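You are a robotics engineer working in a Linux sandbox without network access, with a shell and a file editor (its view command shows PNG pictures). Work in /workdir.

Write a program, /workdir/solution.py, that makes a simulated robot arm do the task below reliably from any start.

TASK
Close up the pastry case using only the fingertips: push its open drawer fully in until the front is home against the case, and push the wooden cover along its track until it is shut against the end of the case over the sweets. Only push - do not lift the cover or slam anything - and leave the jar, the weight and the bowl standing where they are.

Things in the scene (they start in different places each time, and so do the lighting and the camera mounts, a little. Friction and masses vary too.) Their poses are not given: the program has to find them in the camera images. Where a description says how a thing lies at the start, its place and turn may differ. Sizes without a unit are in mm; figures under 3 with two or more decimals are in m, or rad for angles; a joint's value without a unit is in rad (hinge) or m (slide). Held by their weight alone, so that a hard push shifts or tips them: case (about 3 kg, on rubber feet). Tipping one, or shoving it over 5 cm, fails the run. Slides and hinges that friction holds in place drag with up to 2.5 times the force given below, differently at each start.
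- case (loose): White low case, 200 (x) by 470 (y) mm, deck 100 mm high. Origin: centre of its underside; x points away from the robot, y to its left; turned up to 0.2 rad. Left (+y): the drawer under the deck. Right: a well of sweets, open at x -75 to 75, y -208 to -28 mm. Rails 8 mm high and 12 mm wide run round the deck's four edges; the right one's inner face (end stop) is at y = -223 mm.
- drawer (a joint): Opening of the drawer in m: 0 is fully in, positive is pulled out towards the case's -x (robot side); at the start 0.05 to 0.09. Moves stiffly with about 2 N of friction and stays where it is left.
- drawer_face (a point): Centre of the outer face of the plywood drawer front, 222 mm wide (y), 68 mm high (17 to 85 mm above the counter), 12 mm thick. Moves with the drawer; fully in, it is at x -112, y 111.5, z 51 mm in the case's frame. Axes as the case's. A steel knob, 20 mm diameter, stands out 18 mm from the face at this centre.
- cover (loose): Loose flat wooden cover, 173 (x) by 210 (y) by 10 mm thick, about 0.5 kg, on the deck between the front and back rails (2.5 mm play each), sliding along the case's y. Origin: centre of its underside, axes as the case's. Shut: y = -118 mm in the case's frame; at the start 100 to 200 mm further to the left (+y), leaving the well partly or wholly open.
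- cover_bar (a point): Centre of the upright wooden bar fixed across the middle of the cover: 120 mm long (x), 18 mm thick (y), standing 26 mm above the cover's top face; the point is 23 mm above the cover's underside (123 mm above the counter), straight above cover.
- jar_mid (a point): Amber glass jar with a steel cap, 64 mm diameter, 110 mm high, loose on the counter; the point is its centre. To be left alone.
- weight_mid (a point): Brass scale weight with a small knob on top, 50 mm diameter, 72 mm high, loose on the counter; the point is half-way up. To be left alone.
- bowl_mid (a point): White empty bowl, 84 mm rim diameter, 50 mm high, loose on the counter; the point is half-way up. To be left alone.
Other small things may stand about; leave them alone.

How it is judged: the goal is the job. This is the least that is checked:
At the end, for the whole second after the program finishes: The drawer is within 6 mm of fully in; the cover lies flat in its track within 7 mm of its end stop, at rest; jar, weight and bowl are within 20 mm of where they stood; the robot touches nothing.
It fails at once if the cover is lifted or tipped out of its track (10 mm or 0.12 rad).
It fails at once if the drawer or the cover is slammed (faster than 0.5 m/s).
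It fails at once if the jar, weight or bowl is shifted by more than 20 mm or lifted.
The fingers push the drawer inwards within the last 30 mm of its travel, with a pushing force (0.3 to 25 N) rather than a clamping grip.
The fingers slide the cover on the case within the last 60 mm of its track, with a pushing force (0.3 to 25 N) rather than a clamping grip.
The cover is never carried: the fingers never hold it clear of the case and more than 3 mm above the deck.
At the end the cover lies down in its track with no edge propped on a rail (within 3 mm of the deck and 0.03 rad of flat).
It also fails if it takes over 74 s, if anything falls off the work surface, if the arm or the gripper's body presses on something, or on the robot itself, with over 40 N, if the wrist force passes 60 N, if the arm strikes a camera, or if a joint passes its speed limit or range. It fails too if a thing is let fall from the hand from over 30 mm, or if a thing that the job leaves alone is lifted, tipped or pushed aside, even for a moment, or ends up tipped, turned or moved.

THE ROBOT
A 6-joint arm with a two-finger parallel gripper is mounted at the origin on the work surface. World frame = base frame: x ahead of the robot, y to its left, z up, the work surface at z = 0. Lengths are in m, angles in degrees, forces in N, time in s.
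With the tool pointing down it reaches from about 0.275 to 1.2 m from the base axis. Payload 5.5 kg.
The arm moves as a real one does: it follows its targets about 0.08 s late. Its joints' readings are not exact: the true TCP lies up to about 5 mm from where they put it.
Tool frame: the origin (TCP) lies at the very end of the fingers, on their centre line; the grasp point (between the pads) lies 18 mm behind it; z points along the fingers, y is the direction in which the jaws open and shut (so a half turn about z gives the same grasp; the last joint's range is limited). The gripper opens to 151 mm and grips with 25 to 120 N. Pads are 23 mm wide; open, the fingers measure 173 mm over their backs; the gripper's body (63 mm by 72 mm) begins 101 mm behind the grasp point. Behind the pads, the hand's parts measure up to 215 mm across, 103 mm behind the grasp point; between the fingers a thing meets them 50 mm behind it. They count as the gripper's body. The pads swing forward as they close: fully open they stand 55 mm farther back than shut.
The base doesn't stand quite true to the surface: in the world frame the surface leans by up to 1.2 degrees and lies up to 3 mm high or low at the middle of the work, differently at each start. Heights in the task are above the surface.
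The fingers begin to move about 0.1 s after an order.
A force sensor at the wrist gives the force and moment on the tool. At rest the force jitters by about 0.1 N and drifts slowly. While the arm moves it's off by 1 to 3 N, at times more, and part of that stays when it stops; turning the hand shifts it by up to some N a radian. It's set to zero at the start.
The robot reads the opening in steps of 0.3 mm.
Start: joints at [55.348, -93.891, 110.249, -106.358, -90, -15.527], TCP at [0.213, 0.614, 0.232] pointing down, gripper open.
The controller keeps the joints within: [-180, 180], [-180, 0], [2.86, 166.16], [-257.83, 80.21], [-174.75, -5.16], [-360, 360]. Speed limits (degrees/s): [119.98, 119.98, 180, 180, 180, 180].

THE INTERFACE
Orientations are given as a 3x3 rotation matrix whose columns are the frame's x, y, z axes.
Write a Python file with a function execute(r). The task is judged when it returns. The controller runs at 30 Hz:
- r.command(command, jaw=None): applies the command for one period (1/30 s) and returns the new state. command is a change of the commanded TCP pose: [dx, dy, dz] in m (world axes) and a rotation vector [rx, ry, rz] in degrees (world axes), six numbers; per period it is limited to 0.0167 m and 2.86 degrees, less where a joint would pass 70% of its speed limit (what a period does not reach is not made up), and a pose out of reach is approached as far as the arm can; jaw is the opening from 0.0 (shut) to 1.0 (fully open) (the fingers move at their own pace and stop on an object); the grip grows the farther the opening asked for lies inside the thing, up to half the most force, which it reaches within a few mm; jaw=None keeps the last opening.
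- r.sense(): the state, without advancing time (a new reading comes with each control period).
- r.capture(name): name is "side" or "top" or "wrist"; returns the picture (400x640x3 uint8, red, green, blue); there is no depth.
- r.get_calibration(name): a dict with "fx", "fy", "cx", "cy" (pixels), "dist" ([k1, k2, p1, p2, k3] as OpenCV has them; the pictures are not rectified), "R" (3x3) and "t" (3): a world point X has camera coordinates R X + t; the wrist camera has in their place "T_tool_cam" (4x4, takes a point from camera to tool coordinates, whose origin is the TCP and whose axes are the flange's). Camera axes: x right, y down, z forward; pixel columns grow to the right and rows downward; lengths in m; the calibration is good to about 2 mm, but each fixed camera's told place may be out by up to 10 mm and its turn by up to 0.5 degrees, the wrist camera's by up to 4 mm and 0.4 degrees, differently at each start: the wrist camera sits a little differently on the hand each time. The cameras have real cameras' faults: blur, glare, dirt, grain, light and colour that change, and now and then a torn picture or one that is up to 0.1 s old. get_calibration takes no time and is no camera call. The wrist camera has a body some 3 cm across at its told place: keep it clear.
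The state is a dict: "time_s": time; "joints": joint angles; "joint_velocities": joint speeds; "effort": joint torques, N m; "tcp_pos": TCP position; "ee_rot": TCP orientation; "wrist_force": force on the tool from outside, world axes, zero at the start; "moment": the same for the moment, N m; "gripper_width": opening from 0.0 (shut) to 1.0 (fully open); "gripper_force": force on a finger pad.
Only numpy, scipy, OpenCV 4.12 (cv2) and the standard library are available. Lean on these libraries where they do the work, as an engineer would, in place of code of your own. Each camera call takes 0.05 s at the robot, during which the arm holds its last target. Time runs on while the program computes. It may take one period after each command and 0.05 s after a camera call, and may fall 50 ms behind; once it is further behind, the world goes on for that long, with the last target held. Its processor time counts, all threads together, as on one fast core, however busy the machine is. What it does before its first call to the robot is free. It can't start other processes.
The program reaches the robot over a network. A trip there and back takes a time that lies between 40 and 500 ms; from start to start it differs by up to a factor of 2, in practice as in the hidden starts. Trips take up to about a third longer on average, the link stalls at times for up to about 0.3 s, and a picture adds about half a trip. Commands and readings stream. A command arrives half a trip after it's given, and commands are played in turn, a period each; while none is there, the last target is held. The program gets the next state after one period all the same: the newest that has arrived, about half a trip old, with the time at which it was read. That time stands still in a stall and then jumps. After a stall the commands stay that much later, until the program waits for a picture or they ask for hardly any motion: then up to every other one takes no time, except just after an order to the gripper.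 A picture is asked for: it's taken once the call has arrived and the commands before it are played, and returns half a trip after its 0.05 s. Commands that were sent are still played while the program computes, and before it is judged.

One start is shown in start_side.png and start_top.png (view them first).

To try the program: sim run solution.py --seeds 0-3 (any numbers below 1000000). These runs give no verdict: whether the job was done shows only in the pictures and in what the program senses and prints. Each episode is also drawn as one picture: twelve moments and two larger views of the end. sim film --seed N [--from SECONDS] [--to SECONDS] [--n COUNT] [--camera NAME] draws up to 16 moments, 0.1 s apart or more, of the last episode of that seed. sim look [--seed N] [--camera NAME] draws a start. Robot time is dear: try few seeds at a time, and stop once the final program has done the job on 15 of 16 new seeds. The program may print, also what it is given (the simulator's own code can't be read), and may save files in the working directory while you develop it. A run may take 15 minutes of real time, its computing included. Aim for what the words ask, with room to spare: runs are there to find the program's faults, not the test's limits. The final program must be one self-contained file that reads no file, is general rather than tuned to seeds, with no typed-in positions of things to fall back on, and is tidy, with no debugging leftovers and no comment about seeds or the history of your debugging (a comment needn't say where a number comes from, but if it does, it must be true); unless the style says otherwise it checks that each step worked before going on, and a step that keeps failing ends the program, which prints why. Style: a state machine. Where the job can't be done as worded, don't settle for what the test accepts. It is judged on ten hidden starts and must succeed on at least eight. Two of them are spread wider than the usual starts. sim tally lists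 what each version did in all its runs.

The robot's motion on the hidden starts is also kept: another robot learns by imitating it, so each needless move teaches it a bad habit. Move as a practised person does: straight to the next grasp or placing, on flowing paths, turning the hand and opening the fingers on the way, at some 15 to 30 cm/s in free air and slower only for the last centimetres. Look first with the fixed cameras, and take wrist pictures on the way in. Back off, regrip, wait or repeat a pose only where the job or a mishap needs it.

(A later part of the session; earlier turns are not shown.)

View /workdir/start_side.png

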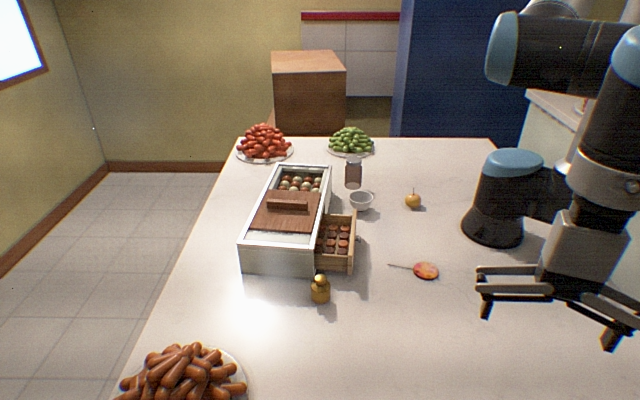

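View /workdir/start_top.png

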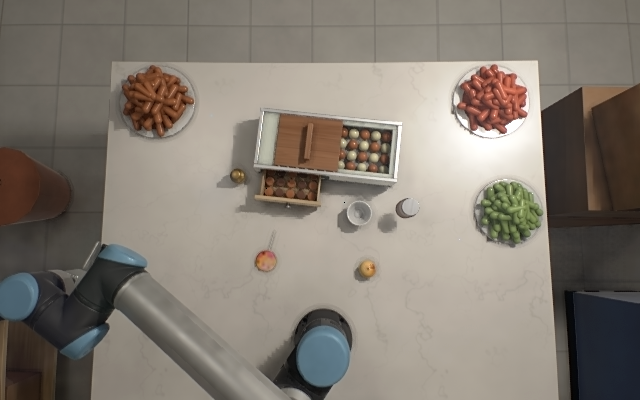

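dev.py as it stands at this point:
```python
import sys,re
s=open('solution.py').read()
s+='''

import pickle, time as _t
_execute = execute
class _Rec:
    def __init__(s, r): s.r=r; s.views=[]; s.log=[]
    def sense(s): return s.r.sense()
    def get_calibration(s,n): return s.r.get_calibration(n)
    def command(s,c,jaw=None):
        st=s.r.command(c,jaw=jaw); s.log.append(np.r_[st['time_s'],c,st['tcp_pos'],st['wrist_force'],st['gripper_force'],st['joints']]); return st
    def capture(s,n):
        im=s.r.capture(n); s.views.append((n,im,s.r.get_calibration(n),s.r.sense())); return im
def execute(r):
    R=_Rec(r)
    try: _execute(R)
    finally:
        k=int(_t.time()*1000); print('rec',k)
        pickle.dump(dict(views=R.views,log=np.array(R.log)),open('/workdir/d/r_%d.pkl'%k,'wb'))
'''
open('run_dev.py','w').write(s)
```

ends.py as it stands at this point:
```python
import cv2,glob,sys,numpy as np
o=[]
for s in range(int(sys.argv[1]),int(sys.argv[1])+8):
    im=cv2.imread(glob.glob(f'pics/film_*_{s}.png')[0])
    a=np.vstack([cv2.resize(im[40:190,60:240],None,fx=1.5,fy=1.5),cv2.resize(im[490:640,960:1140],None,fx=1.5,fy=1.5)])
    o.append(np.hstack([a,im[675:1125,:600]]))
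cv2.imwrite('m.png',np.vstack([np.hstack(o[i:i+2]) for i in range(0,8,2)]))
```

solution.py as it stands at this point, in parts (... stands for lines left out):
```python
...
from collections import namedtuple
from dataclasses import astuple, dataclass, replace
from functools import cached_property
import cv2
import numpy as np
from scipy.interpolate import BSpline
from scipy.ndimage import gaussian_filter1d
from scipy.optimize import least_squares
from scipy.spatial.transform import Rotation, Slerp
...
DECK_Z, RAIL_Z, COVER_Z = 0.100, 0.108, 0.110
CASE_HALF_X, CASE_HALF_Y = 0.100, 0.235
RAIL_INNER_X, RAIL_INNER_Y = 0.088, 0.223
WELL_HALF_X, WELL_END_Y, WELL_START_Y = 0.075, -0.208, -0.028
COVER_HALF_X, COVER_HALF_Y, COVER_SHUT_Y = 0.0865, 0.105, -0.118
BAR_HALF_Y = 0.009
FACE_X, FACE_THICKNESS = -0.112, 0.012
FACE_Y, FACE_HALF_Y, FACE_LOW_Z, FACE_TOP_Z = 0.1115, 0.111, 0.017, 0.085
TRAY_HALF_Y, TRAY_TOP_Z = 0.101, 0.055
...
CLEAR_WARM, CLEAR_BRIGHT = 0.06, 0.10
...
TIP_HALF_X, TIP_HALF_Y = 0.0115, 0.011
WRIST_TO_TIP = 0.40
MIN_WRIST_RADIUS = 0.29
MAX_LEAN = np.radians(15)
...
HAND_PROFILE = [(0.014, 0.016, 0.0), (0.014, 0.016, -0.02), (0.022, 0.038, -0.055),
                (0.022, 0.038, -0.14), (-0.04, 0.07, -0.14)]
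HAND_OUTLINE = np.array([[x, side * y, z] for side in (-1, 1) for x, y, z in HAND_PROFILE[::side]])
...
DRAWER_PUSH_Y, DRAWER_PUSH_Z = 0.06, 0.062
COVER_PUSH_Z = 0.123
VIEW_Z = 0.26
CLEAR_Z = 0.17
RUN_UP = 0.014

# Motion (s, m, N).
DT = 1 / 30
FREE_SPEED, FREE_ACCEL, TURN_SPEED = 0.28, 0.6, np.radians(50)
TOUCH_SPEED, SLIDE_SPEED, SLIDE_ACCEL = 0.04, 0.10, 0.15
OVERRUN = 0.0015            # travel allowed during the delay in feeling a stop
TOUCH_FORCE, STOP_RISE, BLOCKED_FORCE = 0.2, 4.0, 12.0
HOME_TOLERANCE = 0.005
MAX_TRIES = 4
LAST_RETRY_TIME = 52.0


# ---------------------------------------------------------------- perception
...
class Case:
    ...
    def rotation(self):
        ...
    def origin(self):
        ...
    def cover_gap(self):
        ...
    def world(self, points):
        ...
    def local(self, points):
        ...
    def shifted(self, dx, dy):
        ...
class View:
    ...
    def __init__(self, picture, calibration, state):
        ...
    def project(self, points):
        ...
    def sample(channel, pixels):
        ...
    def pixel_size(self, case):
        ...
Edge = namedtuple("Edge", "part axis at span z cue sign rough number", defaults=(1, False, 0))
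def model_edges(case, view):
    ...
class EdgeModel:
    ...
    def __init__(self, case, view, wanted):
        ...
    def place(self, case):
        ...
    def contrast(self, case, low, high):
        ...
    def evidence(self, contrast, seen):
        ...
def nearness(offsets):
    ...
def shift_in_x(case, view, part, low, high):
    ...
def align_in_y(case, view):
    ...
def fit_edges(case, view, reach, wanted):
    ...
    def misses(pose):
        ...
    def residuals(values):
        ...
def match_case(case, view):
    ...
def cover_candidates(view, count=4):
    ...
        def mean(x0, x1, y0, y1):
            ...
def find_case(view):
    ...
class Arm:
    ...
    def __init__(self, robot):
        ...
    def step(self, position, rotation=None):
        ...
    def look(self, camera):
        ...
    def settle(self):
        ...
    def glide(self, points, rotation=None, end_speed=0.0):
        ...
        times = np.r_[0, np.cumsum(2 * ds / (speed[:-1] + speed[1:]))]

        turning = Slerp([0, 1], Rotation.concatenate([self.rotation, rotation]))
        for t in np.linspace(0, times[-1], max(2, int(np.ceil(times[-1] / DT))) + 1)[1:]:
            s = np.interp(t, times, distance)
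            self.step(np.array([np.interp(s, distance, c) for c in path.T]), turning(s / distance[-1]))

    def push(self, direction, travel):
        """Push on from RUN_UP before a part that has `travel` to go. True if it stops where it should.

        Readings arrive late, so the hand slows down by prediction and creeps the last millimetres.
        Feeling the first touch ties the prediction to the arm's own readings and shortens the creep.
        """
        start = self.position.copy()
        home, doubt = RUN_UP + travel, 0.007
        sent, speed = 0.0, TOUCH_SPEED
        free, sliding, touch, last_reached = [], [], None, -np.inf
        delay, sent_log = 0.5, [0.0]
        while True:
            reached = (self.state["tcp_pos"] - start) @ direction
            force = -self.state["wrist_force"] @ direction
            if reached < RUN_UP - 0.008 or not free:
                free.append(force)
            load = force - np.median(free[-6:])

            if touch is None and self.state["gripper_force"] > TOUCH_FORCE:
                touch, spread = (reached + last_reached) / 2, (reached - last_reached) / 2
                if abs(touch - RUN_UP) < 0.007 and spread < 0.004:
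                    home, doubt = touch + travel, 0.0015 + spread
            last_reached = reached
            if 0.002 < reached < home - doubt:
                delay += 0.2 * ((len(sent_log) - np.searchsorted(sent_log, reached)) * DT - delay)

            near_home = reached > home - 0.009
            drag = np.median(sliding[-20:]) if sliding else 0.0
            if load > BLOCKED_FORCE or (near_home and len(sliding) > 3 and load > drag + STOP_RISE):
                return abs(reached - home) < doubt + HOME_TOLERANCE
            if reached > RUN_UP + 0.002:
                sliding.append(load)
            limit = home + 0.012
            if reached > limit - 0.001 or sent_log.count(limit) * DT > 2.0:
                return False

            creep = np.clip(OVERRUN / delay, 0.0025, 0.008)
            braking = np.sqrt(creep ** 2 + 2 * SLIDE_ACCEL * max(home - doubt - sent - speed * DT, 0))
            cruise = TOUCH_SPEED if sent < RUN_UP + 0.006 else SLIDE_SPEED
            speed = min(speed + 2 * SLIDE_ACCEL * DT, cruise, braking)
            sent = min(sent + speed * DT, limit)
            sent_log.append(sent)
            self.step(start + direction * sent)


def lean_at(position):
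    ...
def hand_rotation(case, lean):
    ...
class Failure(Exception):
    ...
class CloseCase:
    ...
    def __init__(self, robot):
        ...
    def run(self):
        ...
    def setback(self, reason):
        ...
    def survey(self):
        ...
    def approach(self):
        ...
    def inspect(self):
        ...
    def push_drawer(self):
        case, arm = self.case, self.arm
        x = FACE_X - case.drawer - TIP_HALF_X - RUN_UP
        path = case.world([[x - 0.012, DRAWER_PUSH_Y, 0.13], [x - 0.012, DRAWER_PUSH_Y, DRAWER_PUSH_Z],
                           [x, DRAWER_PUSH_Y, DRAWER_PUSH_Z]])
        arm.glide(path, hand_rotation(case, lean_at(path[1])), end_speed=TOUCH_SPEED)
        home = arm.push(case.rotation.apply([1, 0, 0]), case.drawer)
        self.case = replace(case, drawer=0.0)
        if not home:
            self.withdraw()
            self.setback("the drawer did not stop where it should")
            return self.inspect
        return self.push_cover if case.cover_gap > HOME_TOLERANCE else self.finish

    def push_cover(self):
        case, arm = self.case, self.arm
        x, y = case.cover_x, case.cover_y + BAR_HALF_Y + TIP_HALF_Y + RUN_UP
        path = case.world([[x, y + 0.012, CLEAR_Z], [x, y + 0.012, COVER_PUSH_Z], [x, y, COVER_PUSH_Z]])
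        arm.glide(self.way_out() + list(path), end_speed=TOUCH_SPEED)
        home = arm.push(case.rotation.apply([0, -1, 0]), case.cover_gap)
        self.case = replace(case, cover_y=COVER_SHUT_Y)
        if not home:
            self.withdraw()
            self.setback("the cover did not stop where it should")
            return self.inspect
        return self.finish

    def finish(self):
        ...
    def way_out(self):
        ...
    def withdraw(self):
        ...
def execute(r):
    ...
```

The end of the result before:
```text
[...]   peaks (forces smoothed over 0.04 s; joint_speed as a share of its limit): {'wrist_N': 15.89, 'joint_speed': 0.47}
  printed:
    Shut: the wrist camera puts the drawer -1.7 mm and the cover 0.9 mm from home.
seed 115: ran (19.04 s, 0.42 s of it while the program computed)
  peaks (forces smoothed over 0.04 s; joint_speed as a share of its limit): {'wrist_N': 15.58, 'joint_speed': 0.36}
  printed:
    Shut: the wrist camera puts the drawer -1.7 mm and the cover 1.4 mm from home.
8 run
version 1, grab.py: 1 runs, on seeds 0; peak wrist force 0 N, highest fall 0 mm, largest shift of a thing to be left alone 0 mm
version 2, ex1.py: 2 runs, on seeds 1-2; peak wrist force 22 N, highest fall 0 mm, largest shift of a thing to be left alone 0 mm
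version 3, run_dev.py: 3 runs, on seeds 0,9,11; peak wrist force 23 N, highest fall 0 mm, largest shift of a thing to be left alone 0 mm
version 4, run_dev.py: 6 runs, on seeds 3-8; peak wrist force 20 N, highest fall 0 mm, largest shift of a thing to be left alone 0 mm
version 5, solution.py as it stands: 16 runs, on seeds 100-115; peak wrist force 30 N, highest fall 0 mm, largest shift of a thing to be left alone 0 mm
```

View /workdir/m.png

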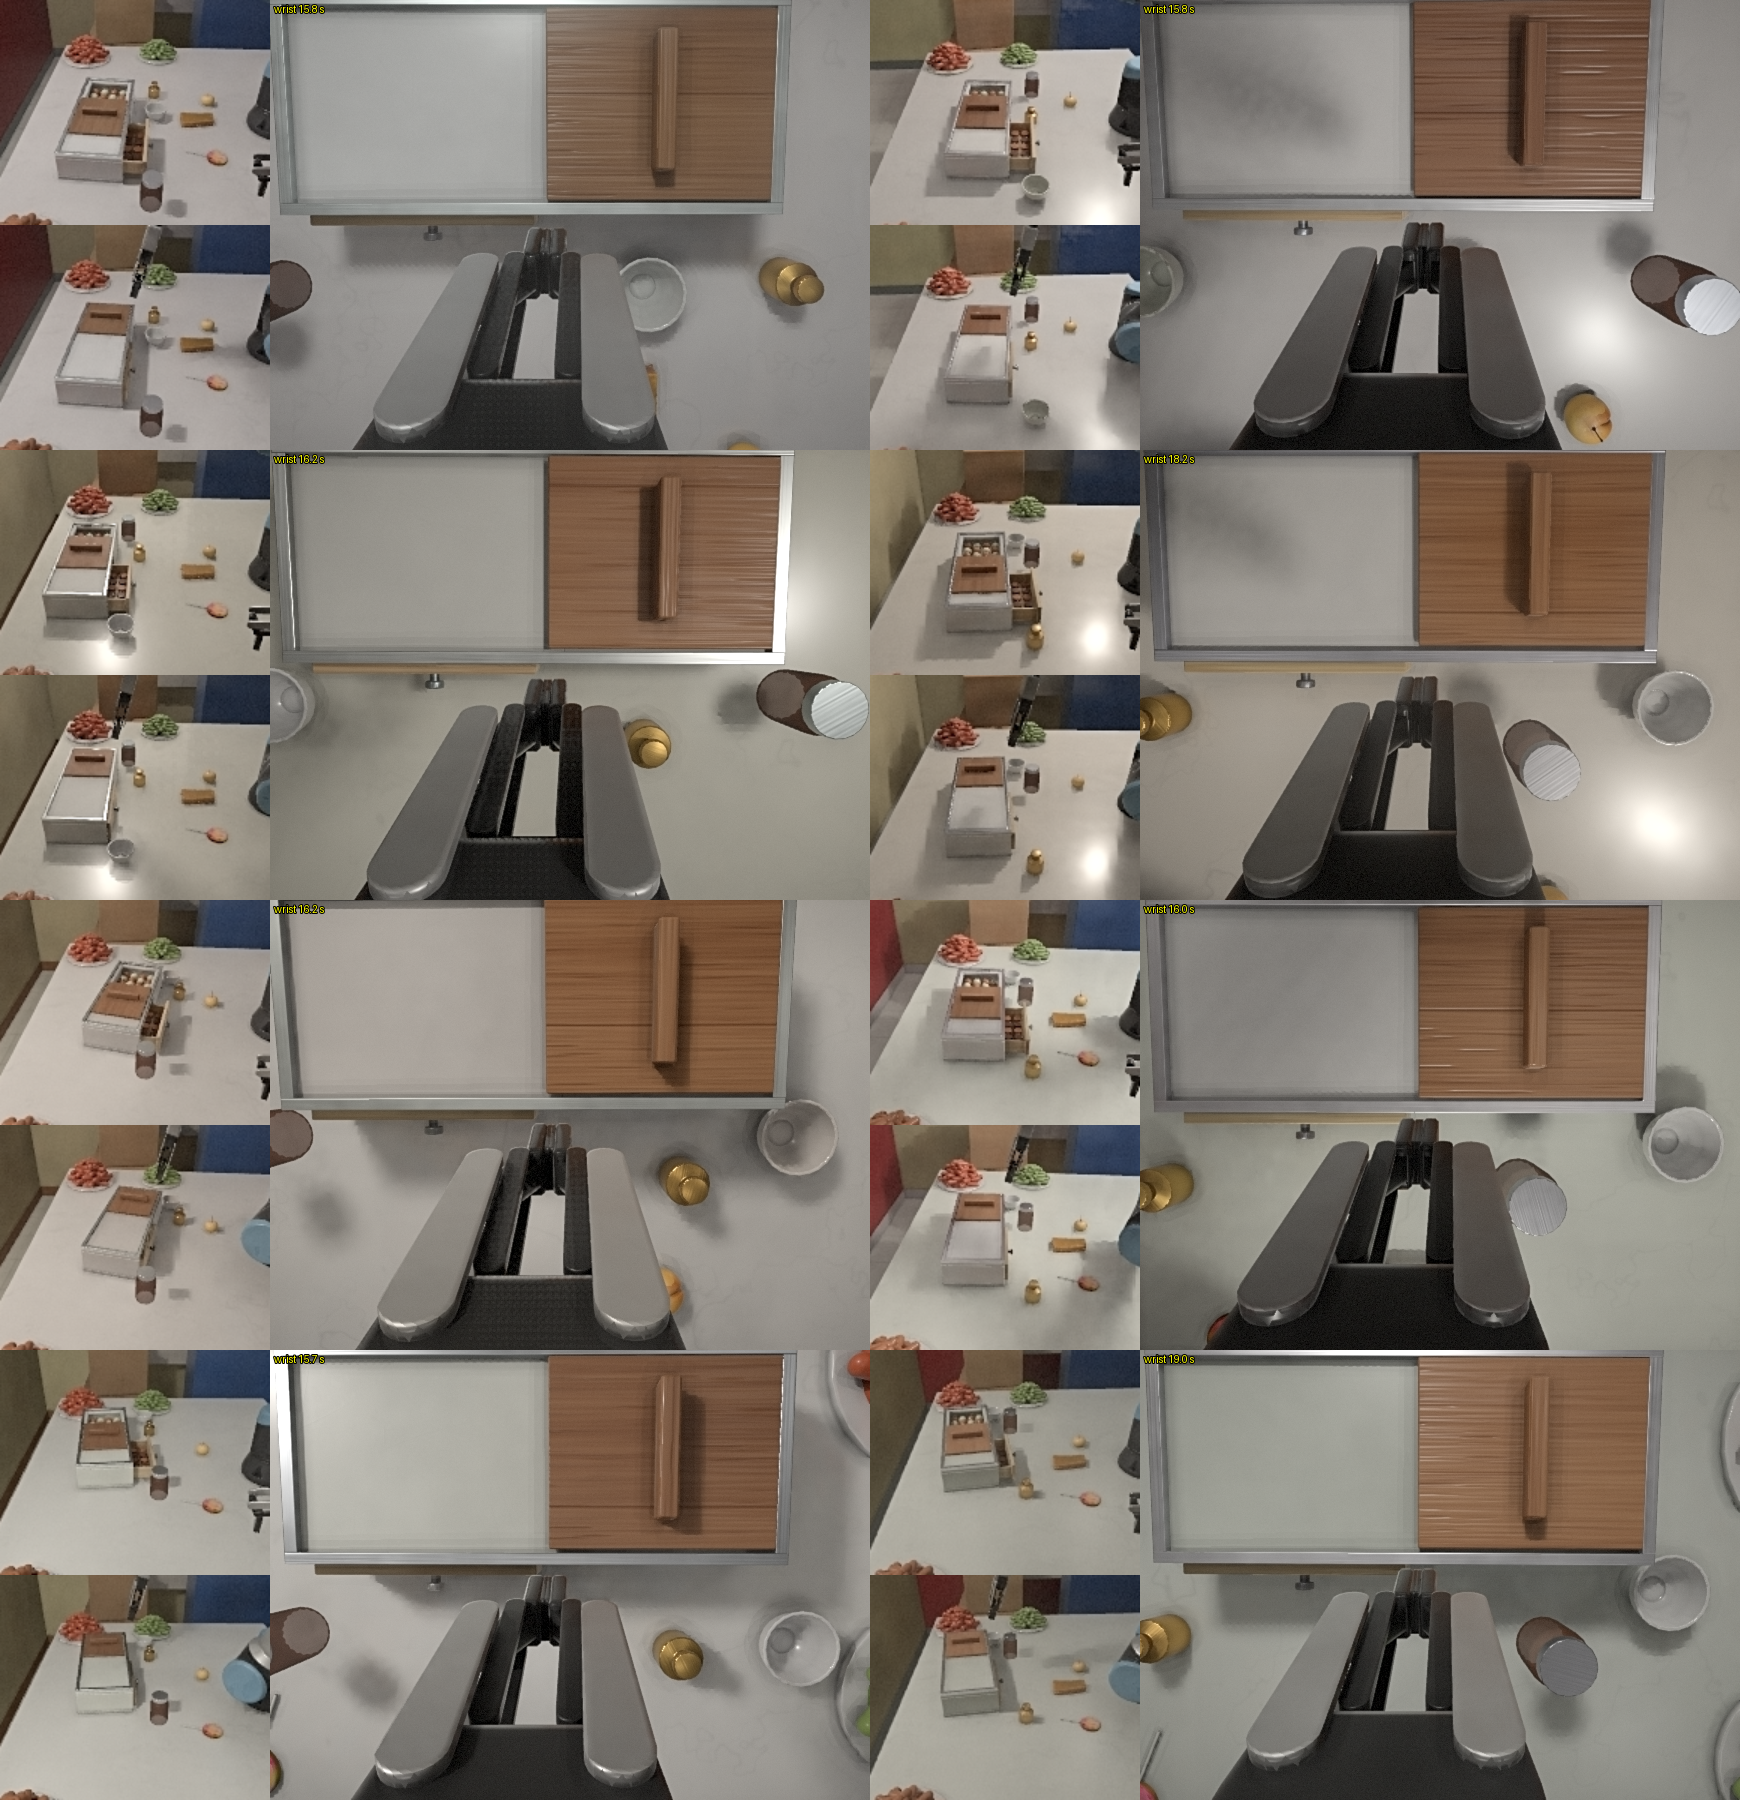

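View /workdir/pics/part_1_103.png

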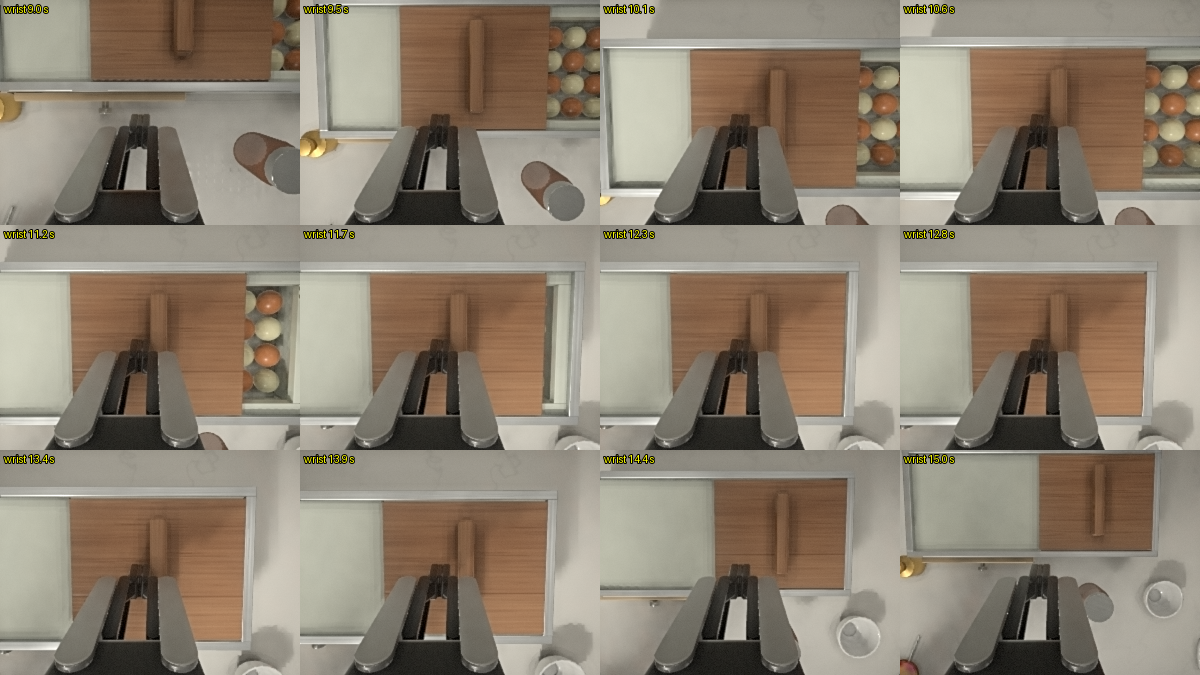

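```bash
cd /workdir; cat > fl.py <<'E'
import pickle,glob,numpy as np,sys
np.set_printoptions(precision=1,suppress=True,linewidth=220)
for f in eval("sorted(glob.glob('/workdir/d/r_*'))"+sys.argv[1]):
    L=pickle.load(open(f,'rb'))['log']; F=L[:,10:13]; m=np.linalg.norm(F,axis=1)
    top=L[:,9]>.1
    for name,sel in(('drawer',~top),('cover',top)):
        i=np.argmax(m*sel); j=np.where((L[:i,13]<4)&(m[:i]<m[i]*.5+1))[0][-1]
        print(f[-10:-4],name,'t=%.1f'%L[i,0],'peak',F[i],'%.1f'%m[i],'rise',m[j-3:j+18:2])
E
python3 fl.py '[3:]'
```

```text
308656 drawer t=8.3 peak [-12.3   1.4  10.5] 16.2 rise [ 3.5  5.4  9.5 12.5 12.5 15.8 15.7 15.9 15.6 16.1 15.6]
308656 cover t=14.6 peak [-0.6 11.7  3.6] 12.2 rise [ 4.7  6.   7.5  8.8 10.2 11.8 10.1  6.9  2.7  1.1  1.1]
309267 drawer t=8.8 peak [-11.7  -1.7   5.6] 13.0 rise [ 4.9  5.7  8.2 10.9 13.  10.9 11.  11.5  1.5  1.3  1.4]
309267 cover t=14.9 peak [-0.3 12.8  3. ] 13.1 rise [ 4.2  5.5  7.6  9.4 11.4 12.9 11.3 10.8  5.3  1.   1.4]
317744 drawer t=9.6 peak [-13.9  -3.1   7.8] 16.3 rise [ 4.4  6.4  9.6 12.6 13.6 16.3 14.  12.7  1.5  1.2  1.1]
317744 cover t=15.8 peak [-0.8 10.6  3.8] 11.3 rise [ 4.3  6.   6.7  7.2  7.9  9.6 11.3  1.9  1.6  0.9  0.4]
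318908 drawer t=8.6 peak [-15.7  -1.3  12.2] 19.9 rise [ 6.7  6.7 12.2 14.7 17.7 19.8 18.4 18.8 18.6 13.9  1.6]
318908 cover t=14.6 peak [-4.4 13.9  7.8] 16.5 rise [ 3.5  6.5  8.8 10.8 13.1 15.2 13.7 10.5  1.5  1.3  1.4]
382392 drawer t=8.6 peak [-13.   -1.6  10.3] 16.7 rise [ 3.4  7.1  9.9 12.8 16.7 15.2 15.2 15.4 15.4 14.3  1.2]
382392 cover t=14.0 peak [ 0.7 10.8  1.5] 10.9 rise [ 4.7  5.8  6.9  7.7  8.9 10.5  9.1  8.3  2.1  1.4  1.6]
385404 drawer t=7.8 peak [-13.2  -4.1   7.8] 15.9 rise [ 4.8  6.3 10.2 15.9 13.2 14.  14.1  7.9  1.1  1.7  1.7]
385404 cover t=13.7 peak [-3.  11.6  3.2] 12.4 rise [ 3.4  4.4  7.5  8.8 10.  11.4 12.  10.9  1.1  1.9  2.4]
```

```bash
cd /workdir; python3 - <<'E'
s=open('solution.py').read()
def rep(a,b):
    global s
    assert s.count(a)==1,a
    s=s.replace(a,b)
rep("OVERRUN = 0.0015            # travel allowed during the delay in feeling a stop","# Travel allowed during the delay in feeling a stop; the drawer's stop is the stiffer one.\nDRAWER_OVERRUN, COVER_OVERRUN = 0.0007, 0.0012")
rep("0.2, 4.0, 12.0","0.2, 3.5, 12.0")
rep("def push(self, direction, travel):","def push(self, direction, travel, overrun):")
rep("creep = np.clip(OVERRUN / delay, 0.0025, 0.008)","creep = np.clip(overrun / delay, 0.001, 0.004) * (1 if abs(sent - home) < 0.003 else 2)")
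rep("[1, 0, 0]), case.drawer)","[1, 0, 0]), case.drawer, DRAWER_OVERRUN)")
rep("[0, -1, 0]), case.cover_gap)","[0, -1, 0]), case.cover_gap, COVER_OVERRUN)")
rep("0.0015 + spread","0.0012 + spread")
open('solution.py','w').write(s)
E
python3 dev.py; sim run run_dev.py --seeds 108,109,112 | grep -v drawn; python3 fl.py '[-3:]'
```

```text
seed 108: ran (16.78 s, 0.3 s of it while the program computed)
  peaks (forces smoothed over 0.04 s; joint_speed as a share of its limit): {'wrist_N': 18.23, 'joint_speed': 0.31}
  printed:
    Shut: the wrist camera puts the drawer -1.2 mm and the cover 2.1 mm from home.
    rec 1799219334611
seed 109: ran (17.03 s, 0.19 s of it while the program computed)
  peaks (forces smoothed over 0.04 s; joint_speed as a share of its limit): {'wrist_N': 19.42, 'joint_speed': 0.4}
  printed:
    Shut: the wrist camera puts the drawer -0.6 mm and the cover 2.8 mm from home.
    rec 1799219338059
seed 112: ran (17.09 s, 0.28 s of it while the program computed)
  peaks (forces smoothed over 0.04 s; joint_speed as a share of its limit): {'wrist_N': 20.92, 'joint_speed': 0.41}
  printed:
    Shut: the wrist camera puts the drawer -0.3 mm and the cover 1.1 mm from home.
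    rec 1799219337492
3 run
334611 drawer t=8.8 peak [-13.5   0.1  12.5] 18.4 rise [ 6.3  8.4 10.3 10.5 13.6 15.9 18.4 13.4  1.2  1.7  1.6]
334611 cover t=13.5 peak [-0.  11.1  1.6] 11.2 rise [ 3.1  4.6  7.   7.9  9.2 10.9 11.1  2.3  1.8  1.9  1.8]
337492 drawer t=8.8 peak [-16.    0.3  14.7] 21.7 rise [ 7.6  9.7 11.9 13.3 17.1 19.9 21.7  3.1  1.2  1.1  1.9]
337492 cover t=13.9 peak [ 1.2 12.   6.3] 13.6 rise [ 6.2  6.5  8.4 12.3 13.6 12.3  1.2  1.   1.   1.   1.2]
338059 drawer t=9.8 peak [-14.5   1.2  13.5] 19.8 rise [ 6.4  8.2 11.6 13.8 15.5 17.  19.  14.4  0.9  1.5  1.4]
338059 cover t=13.6 peak [-2.3 19.9 10.4] 22.6 rise [ 3.6  3.7 13.4 22.6 17.7 18.4 18.  17.6 14.5  1.1  1.1]
```

```bash
cd /workdir; sed -i 's/0.0012 + spread/2 * overrun + spread/' solution.py; grep -n "overrun" solution.py; sim run solution.py --seeds 200-207 | grep -v -e drawn -e printed; python3 ends.py 200
```

View /workdir/m.png

```text
438:    def push(self, direction, travel, overrun):
459:                    home, doubt = touch + travel, 2 * overrun + spread
474:            creep = np.clip(overrun / delay, 0.001, 0.004) * (1 if abs(sent - home) < 0.003 else 2)
seed 200: ran (16.47 s, 0.12 s of it while the program computed)
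  peaks (forces smoothed over 0.04 s; joint_speed as a share of its limit): {'wrist_N': 19.25, 'joint_speed': 0.33}
    Shut: the wrist camera puts the drawer 0.3 mm and the cover 0.4 mm from home.
seed 201: ran (19.93 s, 0.13 s of it while the program computed)
  peaks (forces smoothed over 0.04 s; joint_speed as a share of its limit): {'wrist_N': 16.41, 'joint_speed': 0.37}
    Shut: the wrist camera puts the drawer -0.5 mm and the cover 1.3 mm from home.
seed 202: ran (21.07 s, 0.29 s of it while the program computed)
  peaks (forces smoothed over 0.04 s; joint_speed as a share of its limit): {'wrist_N': 15.1, 'joint_speed': 0.37}
    Shut: the wrist camera puts the drawer 0.1 mm and the cover 0.4 mm from home.
seed 203: ran (19.47 s, 0.14 s of it while the program computed)
  peaks (forces smoothed over 0.04 s; joint_speed as a share of its limit): {'wrist_N': 20.23, 'joint_speed': 0.36}
    Shut: the wrist camera puts the drawer -0.3 mm and the cover 1.8 mm from home.
seed 204: ran (16.41 s, 0.3 s of it while the program computed)
  peaks (forces smoothed over 0.04 s; joint_speed as a share of its limit): {'wrist_N': 18.1, 'joint_speed': 0.26}
    Shut: the wrist camera puts the drawer -0.1 mm and the cover 1.3 mm from home.
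seed 205: ran (16.26 s, 0.24 s of it while the program computed)
  peaks (forces smoothed over 0.04 s; joint_speed as a share of its limit): {'wrist_N': 18.33, 'joint_speed': 0.39}
    Shut: the wrist camera puts the drawer -1.8 mm and the cover 1.4 mm from home.
seed 206: ran (20.58 s, 0.15 s of it while the program computed)
  peaks (forces smoothed over 0.04 s; joint_speed as a share of its limit): {'wrist_N': 20.2, 'joint_speed': 0.32}
    Shut: the wrist camera puts the drawer -2.1 mm and the cover 0.7 mm from home.
seed 207: ran (18.5 s, 0.31 s of it while the program computed)
  peaks (forces smoothed over 0.04 s; joint_speed as a share of its limit): {'wrist_N': 13.69, 'joint_speed': 0.38}
    Shut: the wrist camera puts the drawer 0.2 mm and the cover 0.3 mm from home.
8 run
```

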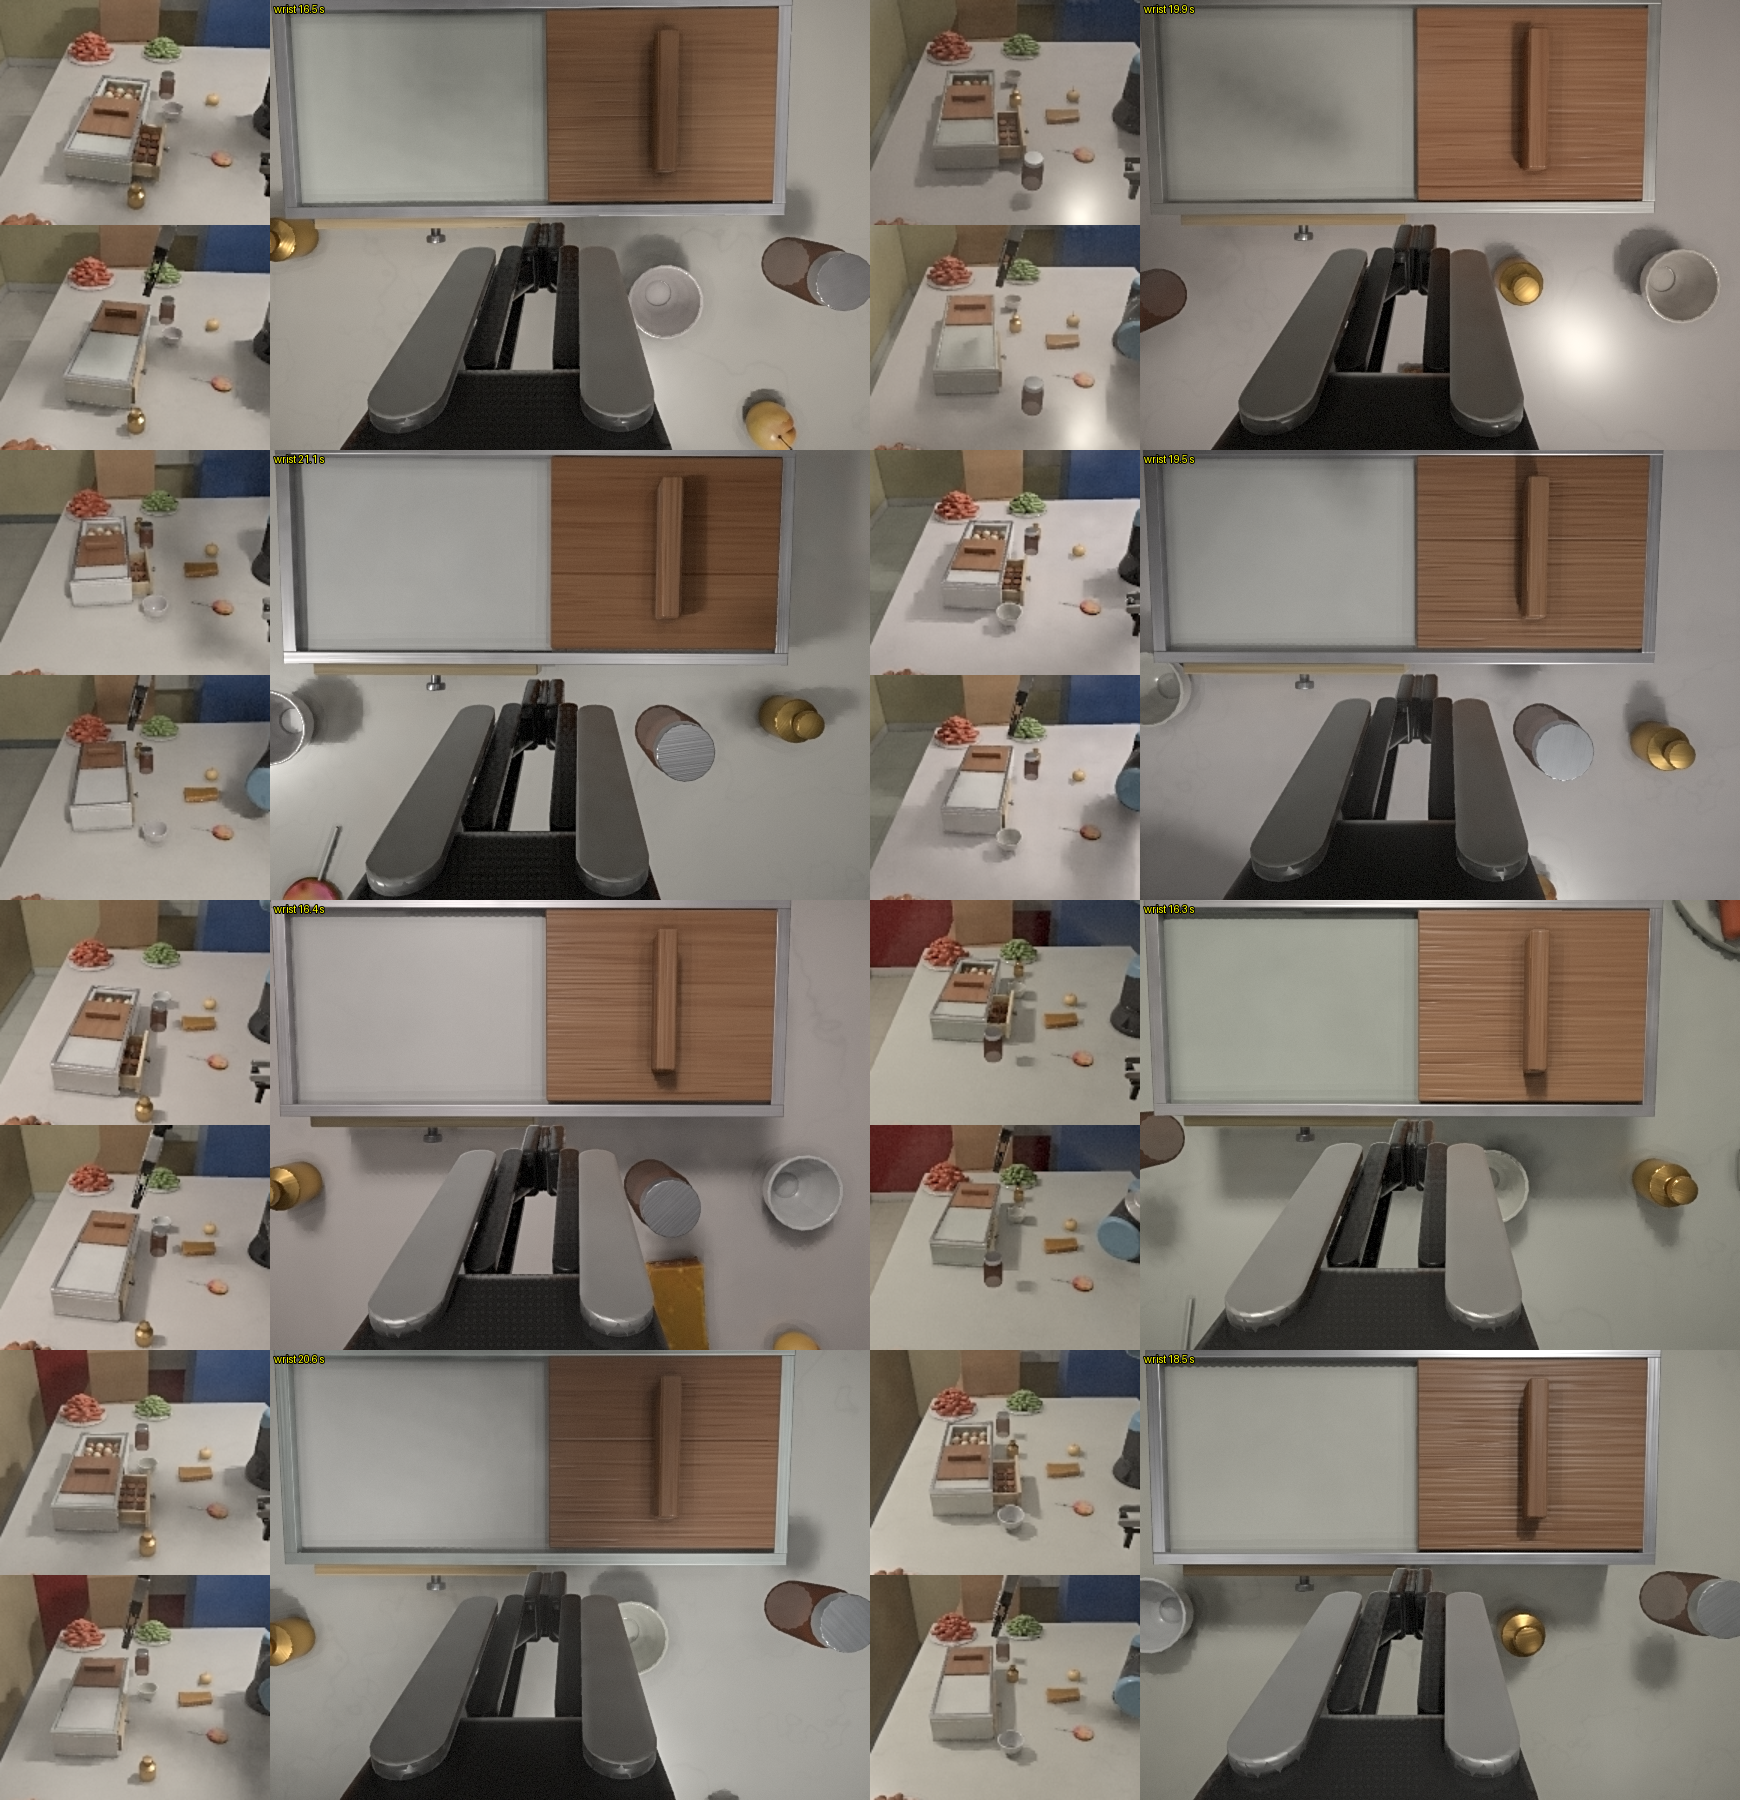

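```bash
cd /workdir; sim run solution.py --seeds 208-215 | grep -v -e drawn -e printed; python3 ends.py 208; sim tally | tail -1; grep -n -i -e dbg -e seed -e 'open(' solution.py
```

View /workdir/m.png

```text
seed 208: ran (22.02 s, 0.26 s of it while the program computed)
  peaks (forces smoothed over 0.04 s; joint_speed as a share of its limit): {'wrist_N': 11.99, 'joint_speed': 0.34}
    Shut: the wrist camera puts the drawer -0.3 mm and the cover 0.6 mm from home.
seed 209: ran (17.32 s, 0.27 s of it while the program computed)
  peaks (forces smoothed over 0.04 s; joint_speed as a share of its limit): {'wrist_N': 10.89, 'joint_speed': 0.26}
    Shut: the wrist camera puts the drawer -1.0 mm and the cover 1.6 mm from home.
seed 210: ran (17.15 s, 0.21 s of it while the program computed)
  peaks (forces smoothed over 0.04 s; joint_speed as a share of its limit): {'wrist_N': 17.14, 'joint_speed': 0.35}
    Shut: the wrist camera puts the drawer -0.3 mm and the cover 0.6 mm from home.
seed 211: ran (19.36 s, 0.18 s of it while the program computed)
  peaks (forces smoothed over 0.04 s; joint_speed as a share of its limit): {'wrist_N': 17.09, 'joint_speed': 0.39}
    Shut: the wrist camera puts the drawer -1.8 mm and the cover 1.2 mm from home.
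seed 212: ran (17.48 s, 0.19 s of it while the program computed)
  peaks (forces smoothed over 0.04 s; joint_speed as a share of its limit): {'wrist_N': 18.83, 'joint_speed': 0.45}
    Shut: the wrist camera puts the drawer -0.1 mm and the cover 1.0 mm from home.
seed 213: ran (16.57 s, 0.17 s of it while the program computed)
  peaks (forces smoothed over 0.04 s; joint_speed as a share of its limit): {'wrist_N': 19.22, 'joint_speed': 0.33}
    Shut: the wrist camera puts the drawer -0.5 mm and the cover 1.4 mm from home.
seed 214: ran (17.77 s, 0.27 s of it while the program computed)
  peaks (forces smoothed over 0.04 s; joint_speed as a share of its limit): {'wrist_N': 15.61, 'joint_speed': 0.38}
    Shut: the wrist camera puts the drawer -0.3 mm and the cover 1.0 mm from home.
seed 215: ran (18.22 s, 0.4 s of it while the program computed)
  peaks (forces smoothed over 0.04 s; joint_speed as a share of its limit): {'wrist_N': 16.01, 'joint_speed': 0.46}
    Shut: the wrist camera puts the drawer -0.1 mm and the cover 0.5 mm from home.
8 run
version 7, solution.py as it stands: 16 runs, on seeds 200-215; peak wrist force 20 N, highest fall 0 mm, largest shift of a thing to be left alone 0 mm
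```

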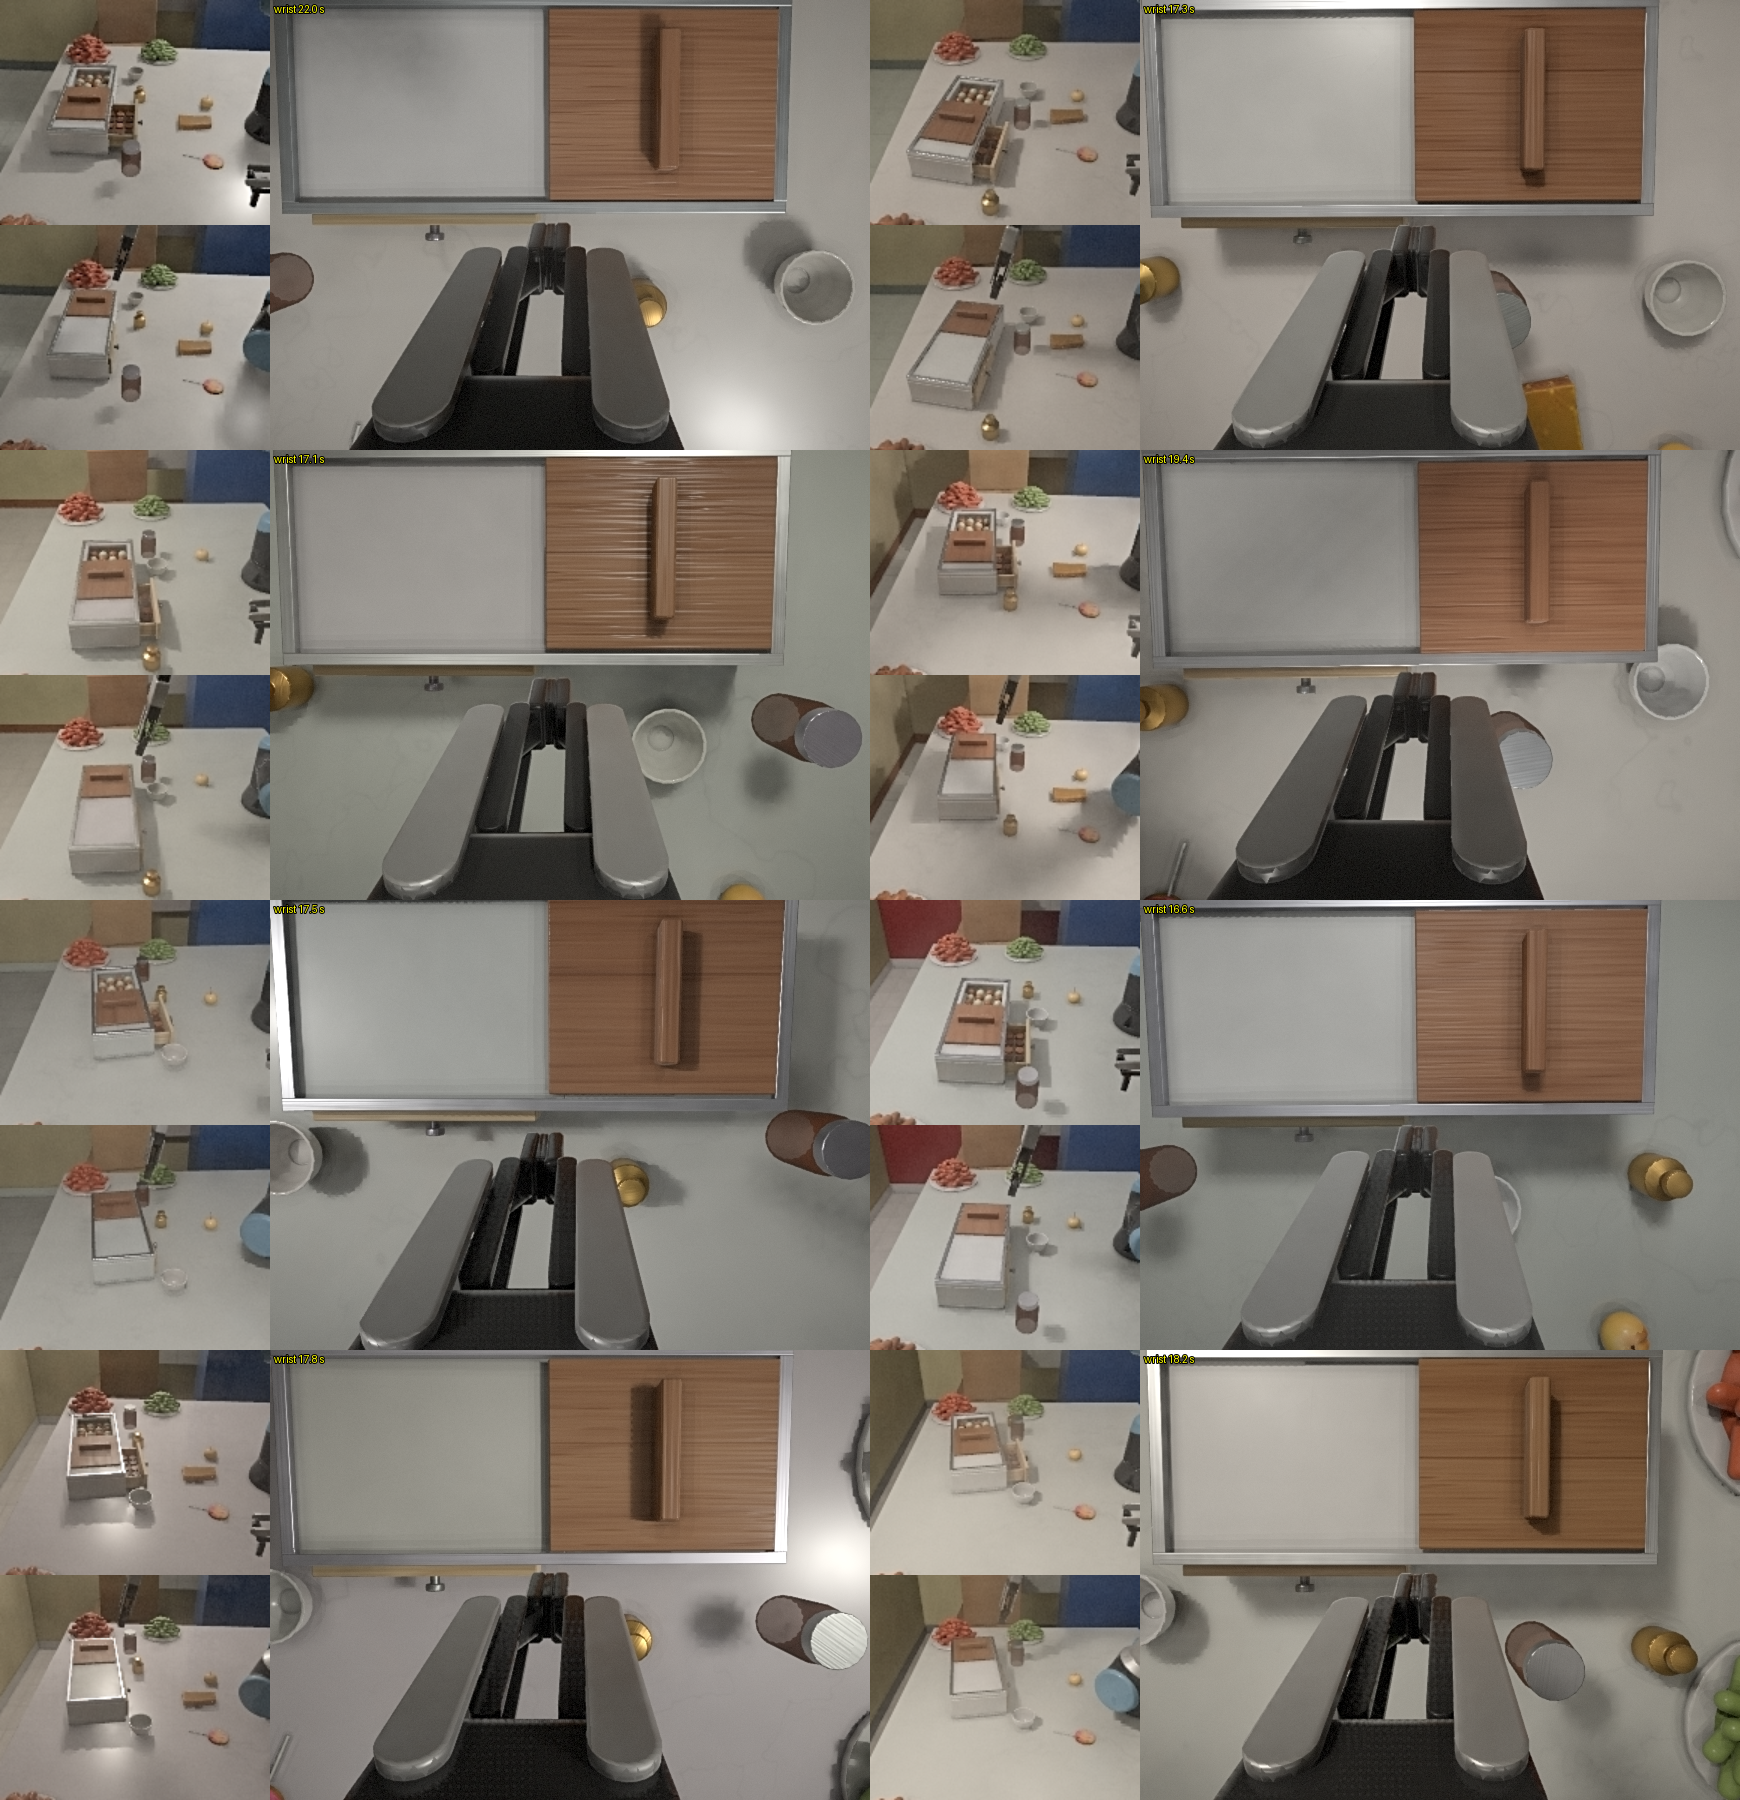

